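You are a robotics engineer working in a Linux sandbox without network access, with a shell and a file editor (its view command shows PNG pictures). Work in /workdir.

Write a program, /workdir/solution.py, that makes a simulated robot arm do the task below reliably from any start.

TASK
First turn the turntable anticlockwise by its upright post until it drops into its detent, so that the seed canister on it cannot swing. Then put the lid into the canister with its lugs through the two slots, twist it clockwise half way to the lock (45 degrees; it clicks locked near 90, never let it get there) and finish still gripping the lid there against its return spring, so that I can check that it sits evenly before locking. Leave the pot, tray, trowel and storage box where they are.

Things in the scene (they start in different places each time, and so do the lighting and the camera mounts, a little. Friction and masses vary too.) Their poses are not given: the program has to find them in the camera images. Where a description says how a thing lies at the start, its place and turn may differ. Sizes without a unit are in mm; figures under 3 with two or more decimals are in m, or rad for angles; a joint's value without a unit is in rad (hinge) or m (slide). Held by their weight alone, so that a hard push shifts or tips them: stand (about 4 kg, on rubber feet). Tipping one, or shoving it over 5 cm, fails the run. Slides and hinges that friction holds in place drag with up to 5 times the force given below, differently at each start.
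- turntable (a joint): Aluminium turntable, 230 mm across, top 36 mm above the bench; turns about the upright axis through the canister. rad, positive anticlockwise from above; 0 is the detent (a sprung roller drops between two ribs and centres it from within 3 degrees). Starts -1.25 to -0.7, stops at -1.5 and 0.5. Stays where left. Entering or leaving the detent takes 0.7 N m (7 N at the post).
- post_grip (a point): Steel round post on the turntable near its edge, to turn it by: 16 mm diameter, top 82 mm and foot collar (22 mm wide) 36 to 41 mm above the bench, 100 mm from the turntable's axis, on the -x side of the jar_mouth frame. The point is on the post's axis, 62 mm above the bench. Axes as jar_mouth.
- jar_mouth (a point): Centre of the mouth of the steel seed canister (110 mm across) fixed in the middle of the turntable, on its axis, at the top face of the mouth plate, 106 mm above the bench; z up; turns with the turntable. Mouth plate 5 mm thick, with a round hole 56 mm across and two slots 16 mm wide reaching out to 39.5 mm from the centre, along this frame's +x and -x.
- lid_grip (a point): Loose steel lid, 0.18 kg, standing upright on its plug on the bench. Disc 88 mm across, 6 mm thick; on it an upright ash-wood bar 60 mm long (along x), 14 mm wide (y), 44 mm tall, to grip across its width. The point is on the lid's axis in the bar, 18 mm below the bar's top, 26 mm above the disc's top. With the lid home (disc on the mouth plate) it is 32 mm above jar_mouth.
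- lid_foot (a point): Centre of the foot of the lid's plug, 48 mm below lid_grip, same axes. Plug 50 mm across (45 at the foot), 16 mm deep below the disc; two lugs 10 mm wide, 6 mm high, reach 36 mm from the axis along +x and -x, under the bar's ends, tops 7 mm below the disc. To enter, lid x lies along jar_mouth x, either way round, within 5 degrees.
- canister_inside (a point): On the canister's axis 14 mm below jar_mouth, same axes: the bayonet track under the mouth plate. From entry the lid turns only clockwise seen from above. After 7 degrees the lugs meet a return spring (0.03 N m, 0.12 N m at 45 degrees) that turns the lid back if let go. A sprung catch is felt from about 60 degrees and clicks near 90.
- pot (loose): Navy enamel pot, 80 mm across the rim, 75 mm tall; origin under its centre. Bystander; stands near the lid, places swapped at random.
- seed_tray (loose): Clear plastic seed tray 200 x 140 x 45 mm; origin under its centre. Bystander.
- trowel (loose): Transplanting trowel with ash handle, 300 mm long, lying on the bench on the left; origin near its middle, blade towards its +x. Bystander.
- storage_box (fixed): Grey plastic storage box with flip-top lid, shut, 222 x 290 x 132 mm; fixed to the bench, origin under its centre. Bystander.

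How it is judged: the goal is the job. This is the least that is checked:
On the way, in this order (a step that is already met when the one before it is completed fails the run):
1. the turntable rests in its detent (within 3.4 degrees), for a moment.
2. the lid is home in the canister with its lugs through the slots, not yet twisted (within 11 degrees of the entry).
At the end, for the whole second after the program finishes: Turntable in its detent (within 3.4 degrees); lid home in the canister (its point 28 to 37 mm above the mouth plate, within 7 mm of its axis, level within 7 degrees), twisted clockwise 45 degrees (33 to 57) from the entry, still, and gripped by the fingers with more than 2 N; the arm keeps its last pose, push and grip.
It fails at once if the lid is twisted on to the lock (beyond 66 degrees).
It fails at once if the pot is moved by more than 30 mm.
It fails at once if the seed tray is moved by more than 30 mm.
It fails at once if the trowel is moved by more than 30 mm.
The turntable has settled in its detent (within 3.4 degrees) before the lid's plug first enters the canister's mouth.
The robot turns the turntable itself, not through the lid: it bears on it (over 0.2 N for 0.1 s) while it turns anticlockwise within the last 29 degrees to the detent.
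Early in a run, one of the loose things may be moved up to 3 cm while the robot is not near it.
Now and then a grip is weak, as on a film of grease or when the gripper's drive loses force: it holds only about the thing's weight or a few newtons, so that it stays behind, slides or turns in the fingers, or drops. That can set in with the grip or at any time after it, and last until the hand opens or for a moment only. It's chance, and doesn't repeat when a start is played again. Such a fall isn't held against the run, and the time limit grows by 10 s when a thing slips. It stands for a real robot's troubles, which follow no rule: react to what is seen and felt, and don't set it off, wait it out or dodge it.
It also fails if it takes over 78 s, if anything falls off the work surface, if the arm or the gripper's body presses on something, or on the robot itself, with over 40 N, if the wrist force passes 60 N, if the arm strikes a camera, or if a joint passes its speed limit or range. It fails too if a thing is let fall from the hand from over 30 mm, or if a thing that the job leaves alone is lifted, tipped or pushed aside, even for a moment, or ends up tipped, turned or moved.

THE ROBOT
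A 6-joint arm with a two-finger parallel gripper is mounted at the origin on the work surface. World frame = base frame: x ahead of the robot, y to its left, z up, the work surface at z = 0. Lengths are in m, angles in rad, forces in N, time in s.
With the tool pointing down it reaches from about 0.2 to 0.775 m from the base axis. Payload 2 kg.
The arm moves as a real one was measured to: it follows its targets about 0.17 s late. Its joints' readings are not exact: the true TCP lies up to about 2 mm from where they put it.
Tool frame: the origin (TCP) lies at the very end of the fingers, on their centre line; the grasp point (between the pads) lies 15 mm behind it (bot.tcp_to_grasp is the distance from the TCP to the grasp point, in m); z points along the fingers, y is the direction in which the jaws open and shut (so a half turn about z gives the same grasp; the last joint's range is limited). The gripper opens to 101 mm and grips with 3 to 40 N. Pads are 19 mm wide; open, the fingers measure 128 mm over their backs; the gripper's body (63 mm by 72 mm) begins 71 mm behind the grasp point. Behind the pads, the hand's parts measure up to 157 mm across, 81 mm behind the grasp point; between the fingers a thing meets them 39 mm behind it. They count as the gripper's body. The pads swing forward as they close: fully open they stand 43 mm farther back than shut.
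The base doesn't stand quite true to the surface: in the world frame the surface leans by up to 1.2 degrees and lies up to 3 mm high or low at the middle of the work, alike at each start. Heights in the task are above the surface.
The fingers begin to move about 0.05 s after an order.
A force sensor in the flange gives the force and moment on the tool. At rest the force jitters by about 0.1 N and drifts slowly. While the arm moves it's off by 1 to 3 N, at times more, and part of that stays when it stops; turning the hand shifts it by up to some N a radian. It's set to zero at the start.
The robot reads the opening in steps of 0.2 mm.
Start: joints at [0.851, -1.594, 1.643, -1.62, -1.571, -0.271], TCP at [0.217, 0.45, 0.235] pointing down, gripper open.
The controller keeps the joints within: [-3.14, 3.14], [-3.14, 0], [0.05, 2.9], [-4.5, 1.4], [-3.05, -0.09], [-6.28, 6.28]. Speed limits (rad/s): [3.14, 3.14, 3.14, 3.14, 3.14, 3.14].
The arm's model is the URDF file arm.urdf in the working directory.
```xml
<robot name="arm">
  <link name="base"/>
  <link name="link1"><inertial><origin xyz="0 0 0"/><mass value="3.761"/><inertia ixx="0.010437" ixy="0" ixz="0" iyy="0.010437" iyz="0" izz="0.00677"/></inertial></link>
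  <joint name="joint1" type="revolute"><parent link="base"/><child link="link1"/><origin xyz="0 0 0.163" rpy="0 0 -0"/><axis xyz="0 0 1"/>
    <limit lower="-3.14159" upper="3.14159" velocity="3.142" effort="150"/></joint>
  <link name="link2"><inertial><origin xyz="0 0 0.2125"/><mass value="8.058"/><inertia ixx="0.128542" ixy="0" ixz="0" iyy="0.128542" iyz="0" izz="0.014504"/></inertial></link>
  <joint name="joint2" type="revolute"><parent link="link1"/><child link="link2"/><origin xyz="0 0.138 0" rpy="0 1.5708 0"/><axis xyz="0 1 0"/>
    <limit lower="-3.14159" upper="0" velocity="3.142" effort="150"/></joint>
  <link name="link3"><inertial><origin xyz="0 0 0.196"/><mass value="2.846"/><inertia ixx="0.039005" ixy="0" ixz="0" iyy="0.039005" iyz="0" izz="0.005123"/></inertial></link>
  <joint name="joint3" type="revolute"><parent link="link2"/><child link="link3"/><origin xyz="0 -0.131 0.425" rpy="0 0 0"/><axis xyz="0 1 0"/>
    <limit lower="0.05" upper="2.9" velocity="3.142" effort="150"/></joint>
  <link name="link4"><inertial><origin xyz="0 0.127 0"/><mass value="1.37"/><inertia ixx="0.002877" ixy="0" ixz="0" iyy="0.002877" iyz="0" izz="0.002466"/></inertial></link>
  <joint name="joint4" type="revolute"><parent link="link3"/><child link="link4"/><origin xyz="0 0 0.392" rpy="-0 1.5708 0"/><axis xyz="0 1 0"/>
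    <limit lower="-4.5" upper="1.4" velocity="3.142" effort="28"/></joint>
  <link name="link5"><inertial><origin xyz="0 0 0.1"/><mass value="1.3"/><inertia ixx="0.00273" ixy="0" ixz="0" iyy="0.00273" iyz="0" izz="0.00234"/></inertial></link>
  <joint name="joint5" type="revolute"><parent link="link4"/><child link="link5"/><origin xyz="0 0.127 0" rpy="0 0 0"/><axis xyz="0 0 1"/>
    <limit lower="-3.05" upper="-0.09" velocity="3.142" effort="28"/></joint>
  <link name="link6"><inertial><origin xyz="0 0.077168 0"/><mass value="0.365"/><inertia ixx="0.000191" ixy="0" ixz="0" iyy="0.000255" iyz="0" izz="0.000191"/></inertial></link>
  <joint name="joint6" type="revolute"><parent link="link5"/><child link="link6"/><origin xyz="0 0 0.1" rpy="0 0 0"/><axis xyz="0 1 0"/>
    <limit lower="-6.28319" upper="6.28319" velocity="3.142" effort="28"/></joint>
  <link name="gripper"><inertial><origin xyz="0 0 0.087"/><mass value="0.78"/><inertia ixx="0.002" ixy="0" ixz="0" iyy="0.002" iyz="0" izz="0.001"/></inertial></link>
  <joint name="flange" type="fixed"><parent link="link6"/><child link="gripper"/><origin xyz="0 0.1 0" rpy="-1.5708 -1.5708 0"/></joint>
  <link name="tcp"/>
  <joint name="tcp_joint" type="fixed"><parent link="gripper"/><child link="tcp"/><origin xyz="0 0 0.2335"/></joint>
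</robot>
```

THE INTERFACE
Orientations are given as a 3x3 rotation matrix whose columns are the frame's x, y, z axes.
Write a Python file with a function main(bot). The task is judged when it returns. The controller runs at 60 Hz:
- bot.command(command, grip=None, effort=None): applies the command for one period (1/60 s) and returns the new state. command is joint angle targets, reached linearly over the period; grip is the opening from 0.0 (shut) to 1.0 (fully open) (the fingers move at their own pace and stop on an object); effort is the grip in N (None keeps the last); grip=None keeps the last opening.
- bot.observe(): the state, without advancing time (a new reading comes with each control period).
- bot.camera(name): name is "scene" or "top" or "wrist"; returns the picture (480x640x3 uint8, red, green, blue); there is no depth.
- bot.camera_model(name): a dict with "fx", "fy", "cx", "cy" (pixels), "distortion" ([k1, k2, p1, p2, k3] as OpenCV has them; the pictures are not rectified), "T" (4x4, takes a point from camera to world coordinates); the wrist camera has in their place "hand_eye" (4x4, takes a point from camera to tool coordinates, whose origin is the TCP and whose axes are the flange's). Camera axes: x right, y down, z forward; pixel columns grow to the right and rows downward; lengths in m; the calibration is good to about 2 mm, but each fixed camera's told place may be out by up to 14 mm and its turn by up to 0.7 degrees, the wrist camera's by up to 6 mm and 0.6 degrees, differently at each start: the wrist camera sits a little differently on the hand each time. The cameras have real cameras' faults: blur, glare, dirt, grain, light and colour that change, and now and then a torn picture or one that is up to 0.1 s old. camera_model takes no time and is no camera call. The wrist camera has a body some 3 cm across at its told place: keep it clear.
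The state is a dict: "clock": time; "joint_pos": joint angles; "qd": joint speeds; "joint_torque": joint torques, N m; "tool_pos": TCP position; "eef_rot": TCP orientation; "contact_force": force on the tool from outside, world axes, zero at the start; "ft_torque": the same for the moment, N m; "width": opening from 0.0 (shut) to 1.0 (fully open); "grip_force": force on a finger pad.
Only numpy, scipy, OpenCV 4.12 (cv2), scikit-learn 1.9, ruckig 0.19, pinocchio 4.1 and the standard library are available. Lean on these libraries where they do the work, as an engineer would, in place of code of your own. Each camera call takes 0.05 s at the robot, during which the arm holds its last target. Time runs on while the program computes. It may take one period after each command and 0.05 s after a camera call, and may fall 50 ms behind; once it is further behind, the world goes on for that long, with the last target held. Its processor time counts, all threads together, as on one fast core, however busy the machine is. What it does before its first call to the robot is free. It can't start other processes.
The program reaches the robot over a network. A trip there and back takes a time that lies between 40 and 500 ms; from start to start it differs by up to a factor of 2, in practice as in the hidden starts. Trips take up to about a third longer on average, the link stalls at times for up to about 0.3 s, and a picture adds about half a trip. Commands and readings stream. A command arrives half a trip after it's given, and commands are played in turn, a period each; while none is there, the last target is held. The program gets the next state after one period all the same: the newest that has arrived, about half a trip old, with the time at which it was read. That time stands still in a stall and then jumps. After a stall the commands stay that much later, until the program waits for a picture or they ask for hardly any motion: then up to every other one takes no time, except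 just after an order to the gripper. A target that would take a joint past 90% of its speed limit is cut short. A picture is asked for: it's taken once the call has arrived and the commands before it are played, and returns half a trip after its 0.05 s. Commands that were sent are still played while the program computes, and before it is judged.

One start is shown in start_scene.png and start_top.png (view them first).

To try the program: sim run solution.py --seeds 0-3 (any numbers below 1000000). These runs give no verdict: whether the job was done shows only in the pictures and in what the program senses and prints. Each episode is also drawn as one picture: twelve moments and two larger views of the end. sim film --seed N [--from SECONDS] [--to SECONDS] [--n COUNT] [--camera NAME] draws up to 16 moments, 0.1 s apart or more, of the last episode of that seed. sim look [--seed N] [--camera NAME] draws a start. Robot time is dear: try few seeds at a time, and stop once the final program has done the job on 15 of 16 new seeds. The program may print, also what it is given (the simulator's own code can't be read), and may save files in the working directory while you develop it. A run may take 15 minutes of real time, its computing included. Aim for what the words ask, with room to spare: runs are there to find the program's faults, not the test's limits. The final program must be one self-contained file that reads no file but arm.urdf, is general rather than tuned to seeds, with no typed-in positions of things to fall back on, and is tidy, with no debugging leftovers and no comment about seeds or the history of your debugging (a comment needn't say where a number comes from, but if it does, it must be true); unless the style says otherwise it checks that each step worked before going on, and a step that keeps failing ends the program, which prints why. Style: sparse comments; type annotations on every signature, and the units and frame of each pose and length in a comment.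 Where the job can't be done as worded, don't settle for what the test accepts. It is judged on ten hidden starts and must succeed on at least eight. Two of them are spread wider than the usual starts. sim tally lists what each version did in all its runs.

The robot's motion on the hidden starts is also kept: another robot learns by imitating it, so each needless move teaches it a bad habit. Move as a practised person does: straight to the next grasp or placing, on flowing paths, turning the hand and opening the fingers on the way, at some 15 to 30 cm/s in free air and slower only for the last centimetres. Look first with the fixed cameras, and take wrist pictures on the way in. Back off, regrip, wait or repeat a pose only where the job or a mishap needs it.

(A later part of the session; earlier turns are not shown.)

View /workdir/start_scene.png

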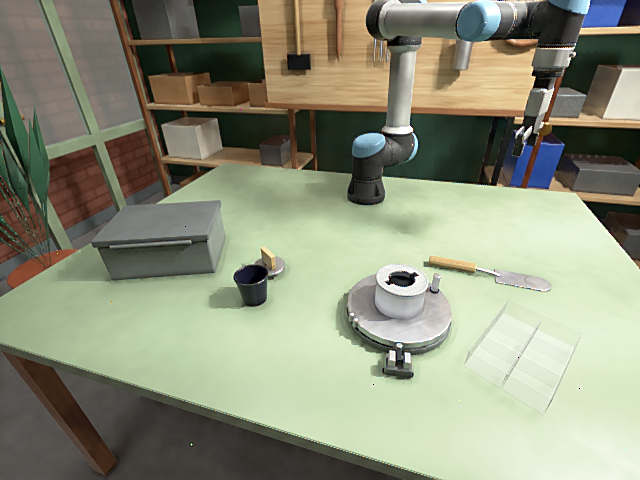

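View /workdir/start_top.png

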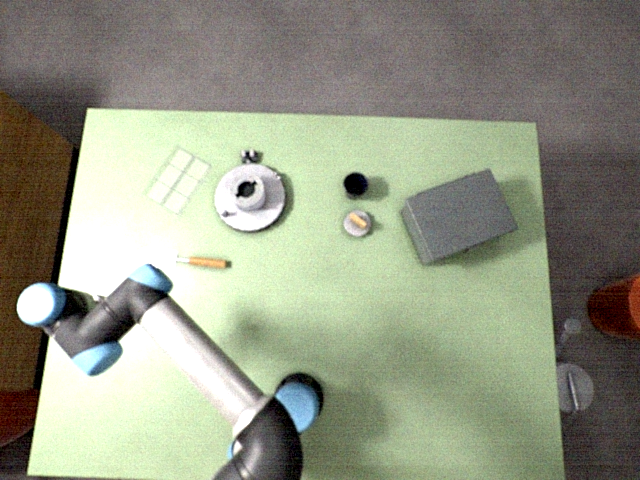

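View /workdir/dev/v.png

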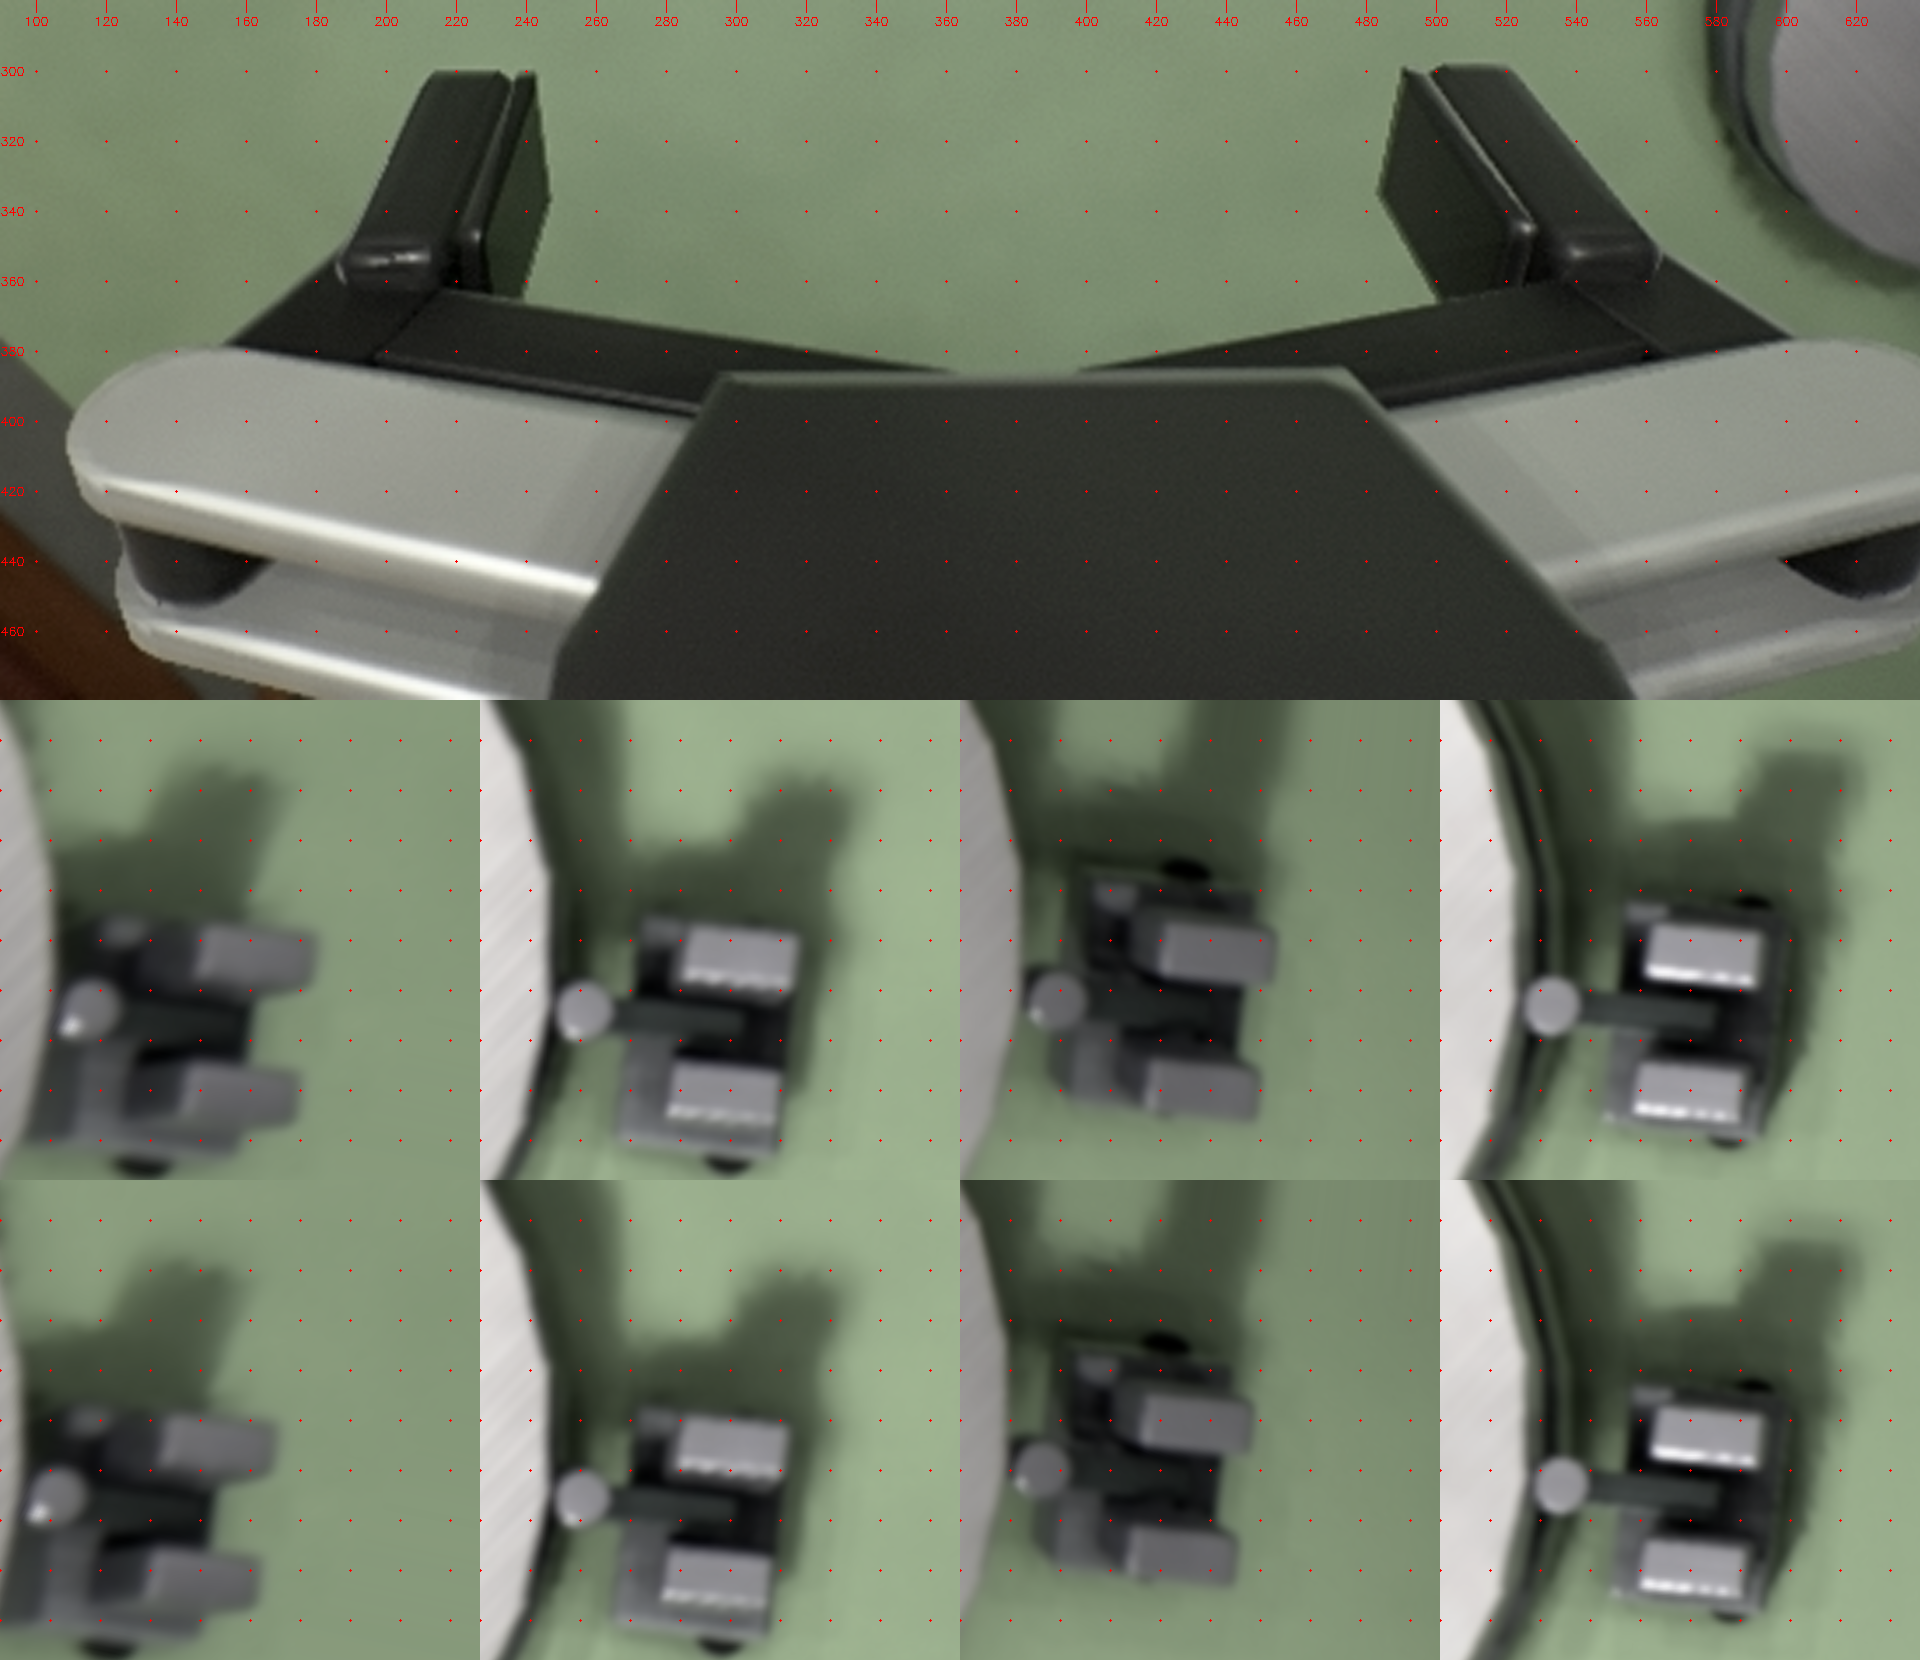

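```bash
cd /workdir; cat > dev/hand.py <<'E'
from fit import *
import pickle
D=[pickle.load(open(f'dev/p0_{k}.pkl','rb')) for k in range(9)]
m=D[0]['wrist'][1];H=m['hand_eye']
V=[View(d['wrist'][0],m,H) for d in D]
for v in V:v.maxrow=474
S=np.array([[(9.5,50.5,-43),(-9.5,50.5,-43)],[(-9.5,50.5,-43),(-9.5,50.5,-57)],[(9.5,55,-43),(9.5,62,-43)],[(9.5,63,-44),(9.5,63,-66)]])/1e3
def model(S): return np.vstack([poly(s*[1,k,1],8) for s in S for k in(1,-1)])
def fitcam(v,E,x,reaches):
    for reach in reaches:
        v.T=H@delta(x);q,n,ok=search(v,np.eye(4),E,reach)
        def f(x):
            v.T=H@delta(x);return np.r_[np.sum((v.project(E[:,:3])-q)*n,1)[ok],x[:3]/.008,x[3:]/.008]
        r=least_squares(f,x,loss='soft_l1',f_scale=.5,x_scale=.01);x=r.x
    f(x);return x,(q,n,ok),np.median(abs(r.fun))
def init(v,E):
    best=[]
    g=np.hypot(cv2.Sobel(v.img[...,1],-1,1,0),cv2.Sobel(v.img[...,1],-1,0,1));g=cv2.GaussianBlur(np.minimum(g,60),(0,0),2)
    for a in np.arange(-8,8.1,.7):
      for b in np.arange(-8,8.1,.7):
        for c in(-6,-3,0,3,6):
            x=np.r_[a,b,c,0,0,0]/1e3;v.T=H@delta(x);p=np.clip(v.project(E[:,:3]).round().astype(int),0,[639,479]);best.append((g[p[:,1],p[:,0]].sum(),tuple(x)))
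    return np.array(max(best)[1])
v=V[4];x,_,e=fitcam(v,model(S),init(v,model(S)),(5,4,3));print(x*1e3,e)
def bp(px,X):
    r=v.ray(px);o=v.T[:3,3];return o+r*((X-o[0])/r[:,0])[:,None]
S=np.concatenate([S,[bp([(565,354),(598,375)],.006),bp([(495,366),(425,380)],.006),bp([(488,398),(530,444)],.016)]])
X=[fitcam(v,model(S),init(v,model(S)),(6,4))[0] for v in V];S0=S.copy()
for it in range(3):
    R=[fitcam(v,model(S),x,(4,)) for v,x in zip(V,X)]
    def f(z):
        E=model(S0+z[54:].reshape(S.shape));o=[]
        for v,x,r in zip(V,z[:54].reshape(9,6),R):
            q,n,ok=r[1];v.T=H@delta(x);o+=[np.sum((v.project(E[:,:3])-q)*n,1)[ok],x[:3]/.008,x[3:]/.012]
        w=np.full(S.shape,100.);w[:2]=500;w[:2,:,1]=3000
        return np.r_[np.concatenate(o),z[54:]*w.ravel()]
    r=least_squares(f,np.r_[np.ravel([r[0] for r in R]),(S-S0).ravel()],loss='soft_l1',f_scale=.5,x_scale=.01)
    X=r.x[:54].reshape(9,6);S=S0+r.x[54:].reshape(S.shape);print(np.median(abs(r.fun)))
print(S.reshape(-1,6)*1e3)
for k,x in enumerate(X):print(k,x[:3]*1e3,np.degrees(x[3:]),np.linalg.norm(x[:3])*1e3)
pickle.dump((S,X),open('dev/hand.pkl','wb'))
for k,s in enumerate((0,1,4)):
    he,TJ,TL=pickle.load(open(f'dev/ba_{k}.pkl','rb'));A=H@delta(X[s])@np.linalg.inv(H@delta(he))
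    print(s,(apply(A,np.array([.03,0,.05]))-[.03,0,.05])*1e3,np.degrees(cv2.Rodrigues(A[:3,:3])[0].ravel()),TJ[:3,3]*1e3,TL[:3,3]*1e3)
E
python3 dev/hand.py
```

```text
[ 0.02  1.53 -3.66 -2.42  0.87  3.95] 0.186095476399329
0.17825678650333038
0.1503569463826584
0.14124377793921916
[[   9.49   50.59  -43.31   -9.48   50.51  -43.36]
 [  -9.36   50.46  -42.96   -9.33   50.48  -56.93]
 [   8.26   54.79  -42.34    7.63   61.52  -41.52]
 [   9.23   61.81  -46.93    8.59   63.18  -68.47]
 [   4.88   66.03  -70.36    4.66   71.64  -81.22]
 [   3.46   39.13  -77.25    4.16   14.34  -83.32]
 [  16.     26.61 -100.85   16.     31.32 -114.79]]
0 [-1.42 -3.58  1.4 ] [-0.09 -0.08  0.24] 4.095641664662888
1 [ 3.28 -0.92  0.96] [ 0.54  0.33 -0.09] 3.5373513842224895
2 [-0.03 -4.11 -1.5 ] [-0.1  -0.34 -0.38] 4.375213941183368
3 [-1.01 -0.65  3.12] [-0.21  0.34 -0.01] 3.3424147585662625
4 [ 0.01  2.3  -3.84] [-0.11  0.05  0.22] 4.477133705365343
5 [-1.28  5.51 -0.9 ] [ 0.22 -0.11 -0.51] 5.7269213559197665
6 [-2.02 -0.83  5.03] [0.1  0.08 0.17] 5.484544826115394
7 [ 2.29 -0.15  1.8 ] [ 0.08 -0.19  0.23] 2.9180070210999274
8 [ 1.91 -1.84  1.32] [-0.1  -0.07 -0.51] 2.965196275104268
0 [-1.14 -1.3   1.46] [ 0.35 -0.34 -0.99] [576.25  38.52 105.54] [ 476.17 -295.76   44.1 ]
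1 [ 0.19 -0.46  1.16] [-0.23  0.02 -1.64] [480.37 221.54 104.65] [ 605.42 -320.72   47.05]
4 [-1.09 -0.6  -4.72] [-0.02 -0.22 -1.26] [517.82 151.93  98.96] [ 472.11 -245.73   38.21]
```

```bash
cd /workdir; cat > solution.py <<'E'
"""Turn the turntable into its detent, fit the lid and hold it twisted half way to the lock.

Units: m, rad, N, s; px in pictures. Unless a comment says otherwise, poses (4x4) and points are
in the bench frame: the base frame tilted and shifted so that the bench top is z = 0.
A hand pose is (x, y, z of the TCP, heading of tool x) in that frame, fingers pointing down.
"""
from __future__ import annotations

from collections.abc import Callable, Sequence
from typing import Any

import cv2
import numpy as np
import pinocchio as pin
from scipy.ndimage import convolve1d, uniform_filter1d
from scipy.optimize import least_squares

Array = np.ndarray
cv2.setNumThreads(1)


class StepFailed(Exception):
    """A step of the job did not work."""


# ---------------------------------------------------------------- geometry

def pose(position: Sequence[float] = (0, 0, 0), turn: Sequence[float] = (0, 0, 0)) -> Array:
    """Pose from a position (m) and a rotation vector (rad), both in the parent frame."""
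    result = np.eye(4)
    result[:3, :3] = pin.exp3(np.array(turn, float))
    result[:3, 3] = position
    return result


def upright(position: Sequence[float], yaw: float) -> Array:
    return pose(position, (0, 0, yaw))


def place(frames: Array, points: Array) -> Array:
    """Points given in a frame (or in each of a stack of frames), in the parent frame."""
    return points @ np.swapaxes(frames[..., :3, :3], -1, -2) + frames[..., None, :3, 3]


def heading(frame: Array) -> float:
    return float(np.arctan2(frame[1, 0], frame[0, 0]))


def nearest(angle: float, to: float, period: float = 2 * np.pi) -> float:
    return to + (angle - to + period / 2) % period - period / 2


def hand_at(point: Array, height: float, yaw: float, ahead: float = 0, left: float = 0) -> Array:
    """Hand pose at a height (m), `ahead` and `left` (m) of a point as seen along the heading."""
    c, s = np.cos(yaw), np.sin(yaw)
    return np.array([point[0] + c * ahead - s * left, point[1] + s * ahead + c * left, height, yaw])


def arc(radius: float, centre: Sequence[float], count: int, start: float = 0,
        stop: float = 2 * np.pi) -> Array:
    """Edge model of a level arc, anticlockwise: points (m) and unit tangents, 2 x count x 3."""
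    a = start + (np.arange(count) + 0.5) / count * (stop - start)
    return np.array([centre + radius * np.c_[np.cos(a), np.sin(a), 0 * a],
                     np.c_[-np.sin(a), np.cos(a), 0 * a]])


def lines(corners: Sequence[Sequence[float]], count: int) -> Array:
    """Edge model of a polyline (m) with `count` points on each side."""
    ends = np.array(corners, float)
    sides = np.repeat(np.diff(ends, axis=0), count, axis=0)
    share = np.tile(np.arange(1, count + 1) / (count + 1), len(ends) - 1)[:, None]
    return np.array([np.repeat(ends[:-1], count, axis=0) + share * sides,
                     sides / np.linalg.norm(sides, axis=1, keepdims=True)])


def rectangle(centre: Sequence[float], half_x: float, half_y: float, count: int) -> Array:
    signs = np.array([(-1, -1, 0), (1, -1, 0), (1, 1, 0), (-1, 1, 0), (-1, -1, 0)])
    return lines(centre + signs * (half_x, half_y, 0), count)


def lattice(xs: Sequence[float], ys: Sequence[float], zs: Sequence[float] = (0,)) -> Array:
    return np.stack(np.meshgrid(xs, ys, zs), -1).reshape(-1, 3)


def bench_grid(low: Sequence[float], high: Sequence[float], cell: float) -> Array:
    """Points on the bench between two corners (m), rows x columns x 3."""
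    x, y = np.meshgrid(np.arange(low[0], high[0], cell), np.arange(low[1], high[1], cell))
    return np.stack([x, y, 0 * x], -1)


# ---------------------------------------------------------------- the cell and the parts

UP = np.array([0.0, 0.0, 1.0])
POINT_DOWN = np.diag([1.0, -1.0, -1.0, 1.0])
PERIOD = 1 / 60  # s

# Measured with the wrist camera: the bench frame in the base frame, and the true tool frame in
# the one that the joint readings give.
BENCH = pose((0, 0, -0.0085), (-0.005, -0.0135, 0))
TOOL_TRIM = pose(turn=(0, 0, 0.022))

# Straight edges of one half of the fully open hand, mm in the tool frame.
HAND_OUTLINE = np.array([
    [(9.49, 50.59, -43.31), (-9.48, 50.51, -43.36)],
    [(-9.36, 50.46, -42.96), (-9.33, 50.48, -56.93)],
    [(8.26, 54.79, -42.34), (7.63, 61.52, -41.52)],
    [(9.23, 61.81, -46.93), (8.59, 63.18, -68.47)],
    [(4.88, 66.03, -70.36), (4.66, 71.64, -81.22)],
    [(3.46, 39.13, -77.25), (4.16, 14.34, -83.32)],
    [(16.0, 26.61, -100.85), (16.0, 31.32, -114.79)]])
HAND_EDGES = np.hstack([lines(edge * (1, side, 1) / 1000, 6)
                        for edge in HAND_OUTLINE for side in (1, -1)])
FULL_OPENING = 0.101  # m

# Heights above the bench and radii, m.
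TABLE_HEIGHT, MOUTH_HEIGHT, POST_GRIP_HEIGHT, POST_HEIGHT = 0.036, 0.106, 0.062, 0.082
TABLE_RADIUS, CANISTER_RADIUS, HOLE_RADIUS, POST_CIRCLE = 0.114, 0.0545, 0.0283, 0.100
# Edges of the canister and the turntable, m in the jar_mouth frame.
JAR_EDGES = np.hstack(
    [arc(HOLE_RADIUS, (0, 0, 0), 24, a + 0.35, a + np.pi - 0.35) for a in (0, np.pi)]
    + [lines(np.array([(29, -7.8, 0), (39.2, -7.8, 0), (39.2, 7.8, 0), (29, 7.8, 0)])
             * side / 1000, 5) for side in (1, -1)]
    + [arc(CANISTER_RADIUS, (0, 0, -0.0007), 48),
       arc(TABLE_RADIUS, (0, 0, TABLE_HEIGHT - MOUTH_HEIGHT), 60),
       arc(0.008, (-POST_CIRCLE, 0, POST_HEIGHT - MOUTH_HEIGHT), 12)])
SLOT_POINTS = lattice((-0.038, -0.035, -0.032, 0.032, 0.035, 0.038), np.linspace(-0.007, 0.007, 7))
# Tops of the detent's roller and cheeks, m in the jar_mouth frame with the turntable in its detent.
DETENT_EDGES = np.hstack([arc(0.0055, (0.1213, 0, -0.069), 24)]
                         + [rectangle((0.151, y, -0.066), 0.011, 0.006, 4) for y in (-0.014, 0.014)])

# The lid, m in the lid_grip frame.
DISC_RADIUS, DISC_DEPTH, FOOT_DEPTH, HOME_HEIGHT, BAR_WIDTH = 0.0436, 0.0265, 0.048, 0.032, 0.014
LID_EDGES = np.hstack([arc(DISC_RADIUS, (0, 0, -DISC_DEPTH), 56),
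                       rectangle((0, 0, 0.0175), 0.0295, 0.0065, 6)])
HELD_LID_EDGES = np.hstack([
    arc(DISC_RADIUS, (0, 0, -DISC_DEPTH), 56, -1.8, 1.8),
    lines(np.array([(14, -6.5, 17.5), (29.5, -6.5, 17.5), (29.5, 6.5, 17.5), (14, 6.5, 17.5)])
          / 1000, 5)])
BAR_POINTS = lattice(np.linspace(-0.028, 0.028, 7), (-0.005, 0.005), (-0.015, 0.016))

# Hand heights (TCP above the bench) and openings, m.
SURVEY_HEIGHT, TRAVEL_HEIGHT, CARRY_HEIGHT = 0.19, 0.15, 0.17
APPROACH_OPENING = 0.036
FAST, NEAR, SLOW, CREEP = 0.27, 0.15, 0.05, 0.008  # m/s
HAND_TURN, TABLE_TURN, DETENT_TURN, LID_TURN = 1.5, 0.8, 0.25, 0.7  # rad/s
POST_EFFORT, CARRY_EFFORT, TWIST_EFFORT = 18.0, 18.0, 35.0  # N
TWIST = np.radians(45)
TRIES = 3


# ---------------------------------------------------------------- vision

class View:
    """A picture with its camera's model and pose."""

    def __init__(self, picture: Array, model: dict[str, Any], camera: Array) -> None:
        self.image = cv2.GaussianBlur(picture.astype(np.float32), (0, 0), 0.8)
        self.model, self.camera = model, camera
        self.clear = np.zeros(picture.shape[:2], np.uint8)
        self.clear[5:-5, 5:-5] = 1

    def project(self, points: Array) -> Array:
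        local = (points - self.camera[:3, 3]) @ self.camera[:3, :3]
        depth = np.maximum(local[..., 2], 1e-3)
        x, y = np.clip(local[..., 0] / depth, -1.1, 1.1), np.clip(local[..., 1] / depth, -0.9, 0.9)
        k1, k2, p1, p2, k3 = self.model["distortion"]
        r2 = x * x + y * y
        gain = 1 + r2 * (k1 + r2 * (k2 + r2 * k3)) + 2 * (p1 * y + p2 * x)
        return np.stack([self.model["fx"] * (x * gain + p2 * r2) + self.model["cx"],
                         self.model["fy"] * (y * gain + p1 * r2) + self.model["cy"]], -1)

    def sample(self, pixels: Array) -> Array:
        return cv2.remap(self.image, pixels.astype(np.float32), None, cv2.INTER_LINEAR,
                         borderMode=cv2.BORDER_REPLICATE)

    def colours(self, points: Array) -> Array:
        return self.sample(self.project(points))

    def hide(self, points: Array) -> None:
        """Ignore the part of the picture behind the points' convex hull."""
        cv2.fillConvexPoly(self.clear, cv2.convexHull(self.project(points).astype(np.int32)), 0)

    def outline(self, frames: Array, edges: Array) -> tuple[Array, Array, Array]:
        """An edge model's pixels, unit normals (to the left of the tangents) and visibility."""
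        pixels = self.project(place(frames, edges[0]))
        along = self.project(place(frames, edges[0] + 1e-4 * edges[1])) - pixels
        normals = along[..., ::-1] * (1, -1) / (np.linalg.norm(along, axis=-1)[..., None] + 1e-12)
        index = np.clip(pixels, 0, np.array(self.clear.shape[::-1]) - 1).astype(int)
        return pixels, normals, self.clear[index[..., 1], index[..., 0]] > 0


def ring_score(view: View, grid: Array, radius: float, height: float) -> Array:
    """How well (up to 1) a level circle at a height above each grid point matches the edges."""
    plane = np.log(view.colours(grid + height * UP) + 20)
    gx, gy = cv2.Sobel(plane, -1, 1, 0), cv2.Sobel(plane, -1, 0, 1)
    xx, yy, xy = (np.einsum("ijk,ijk->ij", a, b) for a, b in ((gx, gx), (gy, gy), (gx, gy)))
    power = xx + yy + 4 * np.median((xx + yy)[::4, ::4]) + 0.01
    cells = radius / (grid[0, 1, 0] - grid[0, 0, 0])
    v, u = np.mgrid[(slice(-int(cells) - 3, int(cells) + 4),) * 2]
    ring = np.exp(-(np.hypot(u, v) - cells) ** 2)
    kernel = ring / ring.sum() * np.exp(2j * np.arctan2(v, u))
    return (cv2.filter2D((xx - yy) / power, -1, kernel.real)
            + cv2.filter2D(2 * xy / power, -1, kernel.imag))


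def jar_score(view: View, grid: Array) -> Array:
    return (ring_score(view, grid, TABLE_RADIUS, TABLE_HEIGHT)
            + ring_score(view, grid, CANISTER_RADIUS, MOUTH_HEIGHT)
            + ring_score(view, grid, HOLE_RADIUS, MOUTH_HEIGHT)) / 3


def woodness(colours: Array, bench_colour: Array) -> Array:
    red, green, blue = np.moveaxis(np.log((colours + 10) / (bench_colour + 10)), -1, 0)
    return np.clip(np.minimum(red - green - 0.10, red - blue - 0.12) / 0.15, 0, 1)


def lid_score(view: View, grid: Array, bench_colour: Array, base: float = 0) -> Array:
    """Score of a disc with wood on it, for a lid whose foot is `base` (m) above each grid point."""
    span = int(0.028 / (grid[0, 1, 0] - grid[0, 0, 0])) | 1
    wood = woodness(view.colours(grid + (base + FOOT_DEPTH) * UP), bench_colour)
    return (np.minimum(3 * cv2.blur(wood, (span, span)), 1)
            * ring_score(view, grid, DISC_RADIUS, base + FOOT_DEPTH - DISC_DEPTH))


def peak(grid: Array, score: Array) -> Array:
    return grid.reshape(-1, 3)[np.argmax(score)]


def agreed_peaks(grid: Array, scores: Sequence[Array]) -> tuple[Array, Array]:
    """Each camera's best point near the place that all of them favour, and its score there."""
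    shared = sum(cv2.dilate(s, np.ones((17, 17), np.uint8)) + 0.01 * s for s in scores)
    near = np.linalg.norm(grid - peak(grid, shared), axis=-1) < 0.08
    return (np.array([peak(grid, s * near) for s in scores]),
            np.array([(s * near).max() for s in scores]))


def contrast(view: View, frames: Array, edges: Array, gap: float) -> Array:
    """Step in colour (-1 to 1) over `gap` px to either side of the edges, for each pose."""
    pixels, normals, seen = view.outline(frames, edges)
    ratio = (view.sample(pixels + gap * normals) + 15) / (view.sample(pixels - gap * normals) + 15)
    return np.tanh(3 * np.log(ratio)) * seen[..., None]


def best_shift(view: View, frame: Array, edges: Array, shifts: Array) -> Array:
    """The pose shifted by whichever of the shifts (m, its own axes) best matches the edges."""
    frames = np.tile(frame, (len(shifts), 1, 1))
    frames[:, :3, 3] = place(frame, shifts)
    return frames[np.argmax(np.abs(contrast(view, frames, edges, 2.5)).sum((1, 2)))]


def bar_pose(view: View, near: Array, bench_colour: Array) -> Array:
    """The upright lid_grip pose close to a point that puts the bar on the most wood."""
    steps = np.linspace(-0.004, 0.004, 5)
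    frames = np.array([upright(near + shift, yaw) for shift in lattice(steps, steps)
                       for yaw in np.arange(0, np.pi, 0.07)])
    score = woodness(view.colours(place(frames, BAR_POINTS)), bench_colour).mean(1)
    best = frames[score >= 0.97 * score.max()]
    yaw = np.angle(np.sum((best[:, 0, 0] + 1j * best[:, 1, 0]) ** 2)) / 2
    return upright(best[:, :3, 3].mean(0), yaw)


def find_edges(view: View, pixels: Array, normals: Array, reach: float) -> tuple[Array, Array]:
    """The strongest edge within `reach` px of each pixel along its normal, and if there is one."""
    steps = np.arange(-reach - 1.5, reach + 1.6, 0.5)
    profile = view.sample(pixels[:, None] + steps[:, None] * normals[:, None])
    slope = np.linalg.norm(profile[:, 4:] - profile[:, :-4], axis=-1)
    steps, inner = steps[3:-3], slope[:, 1:-1]
    crest = (inner >= slope[:, :-2]) & (inner > slope[:, 2:])
    rows, best = np.arange(len(pixels)), np.argmax(crest * inner * np.exp(-(steps / reach) ** 2), 1)
    before, at, after = (slope[rows, best + k] for k in range(3))
    found = crest[rows, best] & (at > 5)
    offset = steps[best] + 0.25 * (before - after) / np.minimum(before - 2 * at + after, -1e-6)
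    return pixels + (found * offset)[:, None] * normals, found


def fit_edges(view: View, guess: Array, edges: Array, spread: Sequence[float]) -> tuple[Array, float]:
    """Refine a pose; also gives the share of the visible edge points that match the picture.

    `spread` is how far the guess may be out along (m) and about (rad) its own axes.
    """
    def misses(change: Array) -> Array:
        moved = view.project(place(guess @ pose(*np.split(change * spread, 2)), edges[0]))
        return np.r_[np.sum((moved - targets) * normals, axis=1)[found & seen], change]

    change = np.zeros(6)
    for reach in (8, 5, 3, 3):
        pixels, normals, seen = view.outline(guess @ pose(*np.split(change * spread, 2)), edges)
        targets, found = find_edges(view, pixels, normals, reach)
        change = least_squares(misses, change, loss="soft_l1", f_scale=0.6, ftol=1e-3, max_nfev=12).x
    matches = np.sum(np.abs(misses(change)[:-6]) < 1.2)
    return guess @ pose(*np.split(change * spread, 2)), matches / max(seen.sum(), len(seen) / 2)


def fit_jar(view: View, near: Array, yaw: float) -> tuple[Array, float]:
    """The jar_mouth pose near a point and within a quarter turn of a heading, and its match."""
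    grid = bench_grid(near - 0.17, near + 0.17, 0.0025)
    mouth = peak(grid, jar_score(view, grid)) + MOUTH_HEIGHT * UP
    frames = np.array([upright(mouth, yaw + a) for a in np.arange(-np.pi / 2, np.pi / 2, 0.02)])
    darkest = np.argmin(view.colours(place(frames, SLOT_POINTS)).sum((1, 2)))
    return fit_edges(view, frames[darkest], JAR_EDGES, (0.01, 0.01, 0.002, 0.004, 0.004, 0.1))


def fit_detent(view: View, jar: Array, rough: float) -> tuple[float, float]:
    """The heading that jar_mouth will have in the detent, and the contrast that shows it."""
    yaws = rough + np.arange(-0.3, 0.3, 0.003)
    frames = np.array([jar @ upright((0, 0, 0), yaw - heading(jar)) for yaw in yaws])
    score = np.max([contrast(view, frames @ pose((out, 0, 0)), DETENT_EDGES, 1.5).mean((1, 2))
                    for out in (-0.002, -0.001, 0, 0.001, 0.002)], axis=0)
    score = uniform_filter1d(score, 5)
    return float(yaws[np.argmax(score)]), float(score.max())


def fit_lid(view: View, near: Array, bench_colour: Array) -> tuple[Array, float]:
    """The lid_grip pose of the loose lid near a point, and its match."""
    grid = bench_grid(near - 0.14, near + 0.14, 0.0025)
    centre = peak(grid, lid_score(view, grid, bench_colour))
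    guess = bar_pose(view, centre + FOOT_DEPTH * UP, bench_colour)
    return fit_edges(view, guess, LID_EDGES, (0.01, 0.01, 0.001, 0.005, 0.005, 0.2))


def fit_held_lid(view: View, expected: Array) -> tuple[Array, float]:
    """The lid_grip pose in the fingers, where it can only slide and pitch, and its match."""
    shifts = lattice(np.arange(-0.012, 0.0121, 0.0015), (0,), np.arange(-0.028, 0.018, 0.002))
    guess = best_shift(view, expected, HELD_LID_EDGES, shifts)
    return fit_edges(view, guess, HELD_LID_EDGES, (0.005, 0.001, 0.005, 0.003, 0.03, 0.003))


def survey(top: View, scene: View) -> tuple[Array, Array, float]:
    """Rough poses of jar_mouth in the detent and of lid_grip, and the weaker one's score."""
    grid = bench_grid((0.2, -0.56), (0.88, 0.52), 0.004)
    views, trust = (top, scene), np.array([3.0, 1.0])
    colours = [np.median(view.colours(grid[::4, ::4]), axis=(0, 1)) for view in views]
    axes, jar_scores = agreed_peaks(grid, [jar_score(view, grid) for view in views])
    lids, lid_scores = agreed_peaks(grid, [lid_score(v, grid, c) for v, c in zip(views, colours)])

    # From above, the detent's block is a dark spot just outside the turntable's rim.
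    rim = np.array([arc(r, axes[0] + 0.025 * UP, 360)[0] for r in np.linspace(0.135, 0.165, 8)])
    light = np.log(top.colours(rim)[..., 1] + 10).mean(0)
    beside = uniform_filter1d(light, 7, mode="wrap")
    spot = np.minimum(np.roll(beside, 15), np.roll(beside, -15)) - uniform_filter1d(light, 17, mode="wrap")
    detent = np.radians(np.argmax(spot) + 0.5)

    axis = np.average(axes, 0, trust * jar_scores ** 2 + 1e-9)
    lid = np.average(lids, 0, trust * lid_scores ** 2 + 1e-9)
    bar = bar_pose(top, lids[0] + FOOT_DEPTH * UP, colours[0])
    return (upright(axis + MOUTH_HEIGHT * UP, detent), upright(lid + FOOT_DEPTH * UP, heading(bar)),
            min(jar_scores.mean(), lid_scores.mean()))


# ---------------------------------------------------------------- motion

def smooth_path(corners: Array, durations: Sequence[float]) -> Array:
    """One row per period along the corners, with the start, the stop and each corner rounded."""
    window = np.hanning(27)
    times = np.r_[0, np.cumsum(durations)]
    margin = len(window) // 2 * PERIOD
    ticks = np.arange(PERIOD - margin, times[-1] + margin, PERIOD)
    path = np.column_stack([np.interp(ticks, times, column) for column in corners.T])
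    return convolve1d(path, window / window.sum(), axis=0, mode="nearest")


class Arm:
    """Streams hand poses to the robot and keeps its latest readings."""

    def __init__(self, bot: Any) -> None:
        self.model = pin.buildModelFromUrdf("arm.urdf")
        self.data = self.model.createData()
        self.tcp = self.model.getFrameId("tcp")
        self.bot = bot
        self.states = [bot.observe()]
        self.joints = np.array(self.states[0]["joint_pos"])
        tool = self.tool(self.states[0])
        self.target = np.r_[tool[:3, 3], heading(tool)]  # hand pose

    @staticmethod
    def tool(state: dict[str, Any]) -> Array:
        reading = pin.SE3(np.array(state["eef_rot"]), np.array(state["tool_pos"])).homogeneous
        return np.linalg.inv(BENCH) @ reading @ TOOL_TRIM

    def recent(self, key: str, count: int = 4) -> Any:
        return np.mean([state[key] for state in self.states[-count:]], axis=0)

    def opening(self) -> float:
        """Gap between the pads, m."""
        return float(self.recent("width", 2) * FULL_OPENING)

    def step(self, target: Array) -> None:
        goal = BENCH @ upright(target[:3], target[3]) @ POINT_DOWN @ TOOL_TRIM.T
        for _ in range(2):
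            jacobian = pin.computeFrameJacobian(self.model, self.data, self.joints, self.tcp,
                                                pin.LOCAL_WORLD_ALIGNED)
            now = pin.updateFramePlacement(self.model, self.data, self.tcp)
            error = np.r_[goal[:3, 3] - now.translation, pin.log3(goal[:3, :3] @ now.rotation.T)]
            error[3:5] = np.clip(error[3:5], -0.001, 0.001)  # eases the hand into the bench's lean
            self.joints = self.joints + np.linalg.solve(
                jacobian.T @ jacobian + 1e-5 * np.eye(6), jacobian.T @ error)
        self.target = np.array(target)
        self.states.append(self.bot.command(self.joints))

    def grip(self, opening: float, effort: float | None = None) -> None:
        """Order an opening (m) and a grip force (N) without waiting for the fingers."""
        self.states.append(self.bot.command(self.joints, opening / FULL_OPENING, effort))

    def follow(self, path: Sequence[Array], until: Callable[[], bool] | None = None) -> bool:
        """Stream hand poses; True if the condition cut them short."""
        for target in path:
            self.step(target)
            if until is not None and until():
                return True
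        return False

    def hold(self, seconds: float, until: Callable[[], bool] | None = None) -> bool:
        return self.follow([self.target] * round(seconds / PERIOD), until)

    def plan(self, *legs: tuple[Array, float]) -> Array:
        """A flowing path through legs, each a hand pose and the speed (m/s) towards it."""
        corners = np.array([self.target] + [corner for corner, _ in legs])
        return smooth_path(corners, [
            max(np.linalg.norm(change[:3]) / speed, abs(change[3]) / HAND_TURN, PERIOD)
            for change, (_, speed) in zip(np.diff(corners, axis=0), legs)])

    def move(self, *legs: tuple[Array, float], until: Callable[[], bool] | None = None) -> bool:
        return self.follow(self.plan(*legs), until)

    def close_on(self, width: float, effort: float) -> bool:
        """Shut the fingers; True once they press on something about `width` (m) across."""
        self.grip(0, effort)
        return self.hold(1.8, lambda: abs(self.opening() - width) < 0.003
                         and self.recent("grip_force") > 0.6 * effort)


# ---------------------------------------------------------------- the job

class Job:
    def __init__(self, bot: Any) -> None:
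        self.arm = Arm(bot)
        self.bot = bot
        self.wrist = bot.camera_model("wrist")

    def look(self) -> View:
        self.arm.hold(0.4)
        picture = self.bot.camera("wrist")
        self.tool = tool = Arm.tool(self.bot.observe())
        return View(picture, self.wrist, tool @ self.hand_eye)

    def hide_hand(self, view: View) -> View:
        half = self.arm.opening() / 2
        back = 0.043 * (2 * half / FULL_OPENING) ** 3
        view.hide(place(self.tool, np.vstack([lattice((0.011,), (-half - 0.016, half + 0.016), (0.002 - back,)),
                                              lattice((0.011,), (-half - 0.034, half + 0.034), (-0.03 - back, -0.12))])))
        return view

    def run(self) -> None:
        bot, arm = self.bot, self.arm
        views = []
        for name in ("top", "scene"):
            model = bot.camera_model(name)
            views.append(View(bot.camera(name), model, np.linalg.inv(BENCH) @ model["T"]))
        jar, lid, score = survey(*views)
        print("survey", jar[:3, 3], heading(jar), lid[:3, 3], heading(lid), score)
        told = self.wrist["hand_eye"]
        view = View(bot.camera("wrist"), self.wrist, np.eye(4))
        edges = np.array([place(np.linalg.inv(told), HAND_EDGES[0]), HAND_EDGES[1] @ told[:3, :3]])
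        steps = np.linspace(-0.007, 0.007, 15)
        guess = best_shift(view, np.eye(4), edges, lattice(steps, steps, steps[1::3]))
        shift, match = fit_edges(view, guess, edges, (0.008,) * 6)
        self.hand_eye = told @ np.linalg.inv(shift)
        colour = np.median(view.image[:280:4, ::4], axis=(0, 1))
        print("hand", shift[:3, 3], match)

        detent = heading(jar)
        arm.move((hand_at(jar[:3, 3], SURVEY_HEIGHT, nearest(detent + 1.65, arm.target[3]), 0.02, 0.035), FAST))
        view = self.hide_hand(self.look())
        jar, match = fit_jar(view, jar[:3, 3], detent - 0.9)
        detent, c = fit_detent(view, jar, detent)
        print("jar", jar[:3, 3], heading(jar), match, detent, c)
        axis = jar[:3, 3]
        start = nearest(heading(jar) + np.pi, arm.target[3])
        stop = nearest(detent + np.pi, start)
        low = POST_GRIP_HEIGHT - bot.tcp_to_grasp + 0.003
        arm.grip(APPROACH_OPENING, POST_EFFORT)
        arm.move((hand_at(axis, 0.125, start, POST_CIRCLE), FAST), (hand_at(axis, low + 0.015, start, POST_CIRCLE), NEAR),
                 (hand_at(axis, low, start, POST_CIRCLE), 0.08))
        print("post", arm.close_on(0.016, POST_EFFORT), arm.opening())
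        yaws = smooth_path(np.array([[start], [stop - 0.15], [stop]]), [(stop - 0.15 - start) / TABLE_TURN, 0.15 / DETENT_TURN])
        arm.follow([hand_at(axis, low, yaw, POST_CIRCLE) for yaw in yaws[:, 0]])
        arm.hold(0.5)
        arm.grip(APPROACH_OPENING)
        arm.hold(0.25)
        yaw = nearest(heading(lid), stop, np.pi)
        arm.move((hand_at(axis, TRAVEL_HEIGHT, stop, POST_CIRCLE), FAST), (hand_at(lid[:3, 3], TRAVEL_HEIGHT, yaw, -0.035), FAST))
        lid, match = fit_lid(self.hide_hand(self.look()), lid[:3, 3], colour)
        print("lid", lid[:3, 3], heading(lid), match)
        yaw = nearest(heading(lid), yaw, np.pi)
        grip = lid[:3, 3]
        low = grip[2] - bot.tcp_to_grasp
        arm.move((hand_at(grip, low + 0.08, yaw), FAST), (hand_at(grip, low + 0.015, yaw), NEAR), (hand_at(grip, low, yaw), 0.08))
        print("bar", arm.close_on(BAR_WIDTH, CARRY_EFFORT), arm.opening())
        entry = nearest(detent, yaw, np.pi)
        side = np.sign(np.dot(grip[:2] - axis[:2], (-np.sin(entry), np.cos(entry))))
        arm.move((hand_at(grip, CARRY_HEIGHT - 0.02, yaw), FAST), (hand_at(axis, CARRY_HEIGHT, entry, -0.03, 0.075 * side), FAST))
        view = self.look()
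        lid, match = fit_held_lid(view, self.tool @ pose((0, 0, -bot.tcp_to_grasp)) @ POINT_DOWN)
        held = np.linalg.inv(self.tool @ POINT_DOWN) @ lid
        print("held", held[:3, 3], pin.log3(held[:3, :3]), match)
        view.hide(place(lid, arc(DISC_RADIUS + 0.004, (0, 0, -DISC_DEPTH - 0.002), 24)[0]))
        jar, match = fit_jar(self.hide_hand(view), axis, detent)
        print("jar2", jar[:3, 3], jar[:3, 3] - axis, heading(jar) - detent, match)
        entry = nearest(heading(jar), entry, np.pi)
        foot = place(held, np.array([(0, 0, -FOOT_DEPTH)]))[0]
        home = hand_at(jar[:3, 3], jar[2, 3] + HOME_HEIGHT - held[2, 3], entry, -foot[0], -foot[1])
        up = np.r_[UP, 0]
        zero = arm.recent("contact_force")[2]
        hit = arm.move((home + 0.038 * up, NEAR), (home + 0.003 * up, SLOW), (home - 0.004 * up, CREEP),
                       until=lambda: arm.recent("contact_force")[2] - zero > 5)
        touch = Arm.tool(arm.states[-3])[2, 3]
        print("seat", hit, touch - home[2], arm.target[2] - home[2])
        home[2] = touch
        arm.move((home, SLOW))
        arm.grip(0, TWIST_EFFORT)
        arm.hold(0.5)
        yaws = smooth_path(np.array([[entry], [entry - TWIST]]), [TWIST / LID_TURN])
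        arm.follow([hand_at(jar[:3, 3], touch, yaw, -foot[0], -foot[1]) for yaw in yaws[:, 0]])
        arm.hold(0.5)
        self.look()


def main(bot: Any) -> None:
    Job(bot).run()
E
cat > dev/rec.py <<'E'

import pickle as _pk, traceback as _tb
np.set_printoptions(precision=4,suppress=True,linewidth=170)
class _Rec:
    def __init__(s,b): s.b=b;s.log=[];s.pics=[];s.tcp_to_grasp=b.tcp_to_grasp
    def observe(s): return s.b.observe()
    def camera_model(s,n): return s.b.camera_model(n)
    def camera(s,n):
        im=s.b.camera(n);s.pics.append((n,im,s.b.observe()));return im
    def command(s,q,grip=None,effort=None):
        st=s.b.command(q,grip,effort);s.log.append((np.array(q),grip,effort,st));return st
_main=main
def main(bot):
    r=_Rec(bot)
    try: _main(r)
    except Exception: print(_tb.format_exc())
    finally: _pk.dump(dict(log=r.log,pics=r.pics,models={n:bot.camera_model(n) for n in('top','scene','wrist')}),open('dev/last.pkl','wb'))
E
cat > dev/run.sh <<'E'
cd /workdir; cat solution.py dev/rec.py $EXTRA > dev/recorded.py
for s in "$@"; do sim run dev/recorded.py --seeds $s | grep -v '^1 run'; mv dev/last.pkl dev/r_$s$TAG.pkl; done
E
cat > dev/trace.py <<'E'
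import sys,pickle;sys.path.insert(0,'.')
from solution import *
np.set_printoptions(precision=1,suppress=True,linewidth=170,floatmode='fixed')
d=pickle.load(open(f'dev/r_{sys.argv[1]}.pkl','rb'));a,b,n=map(float,sys.argv[2:5])
for i,(q,g,e,s) in enumerate(d['log']):
    if a<=s['clock']<=b and (i%n==0 or g is not None):
        T=Arm.tool(s);R=(T@POINT_DOWN)[:3,:3]
        print('%.2f'%s['clock'],T[:3,3]*1e3,'%.1f'%np.degrees(heading(T)),'F',R.T@s['contact_force'],'Mz %.3f w %.1f g %.1f'%(s['ft_torque'][2],s['width']*101,s['grip_force']),'' if g is None else (round(g,2),e))
E
bash dev/run.sh 0; python3 dev/trace.py 0 3 30 6
```

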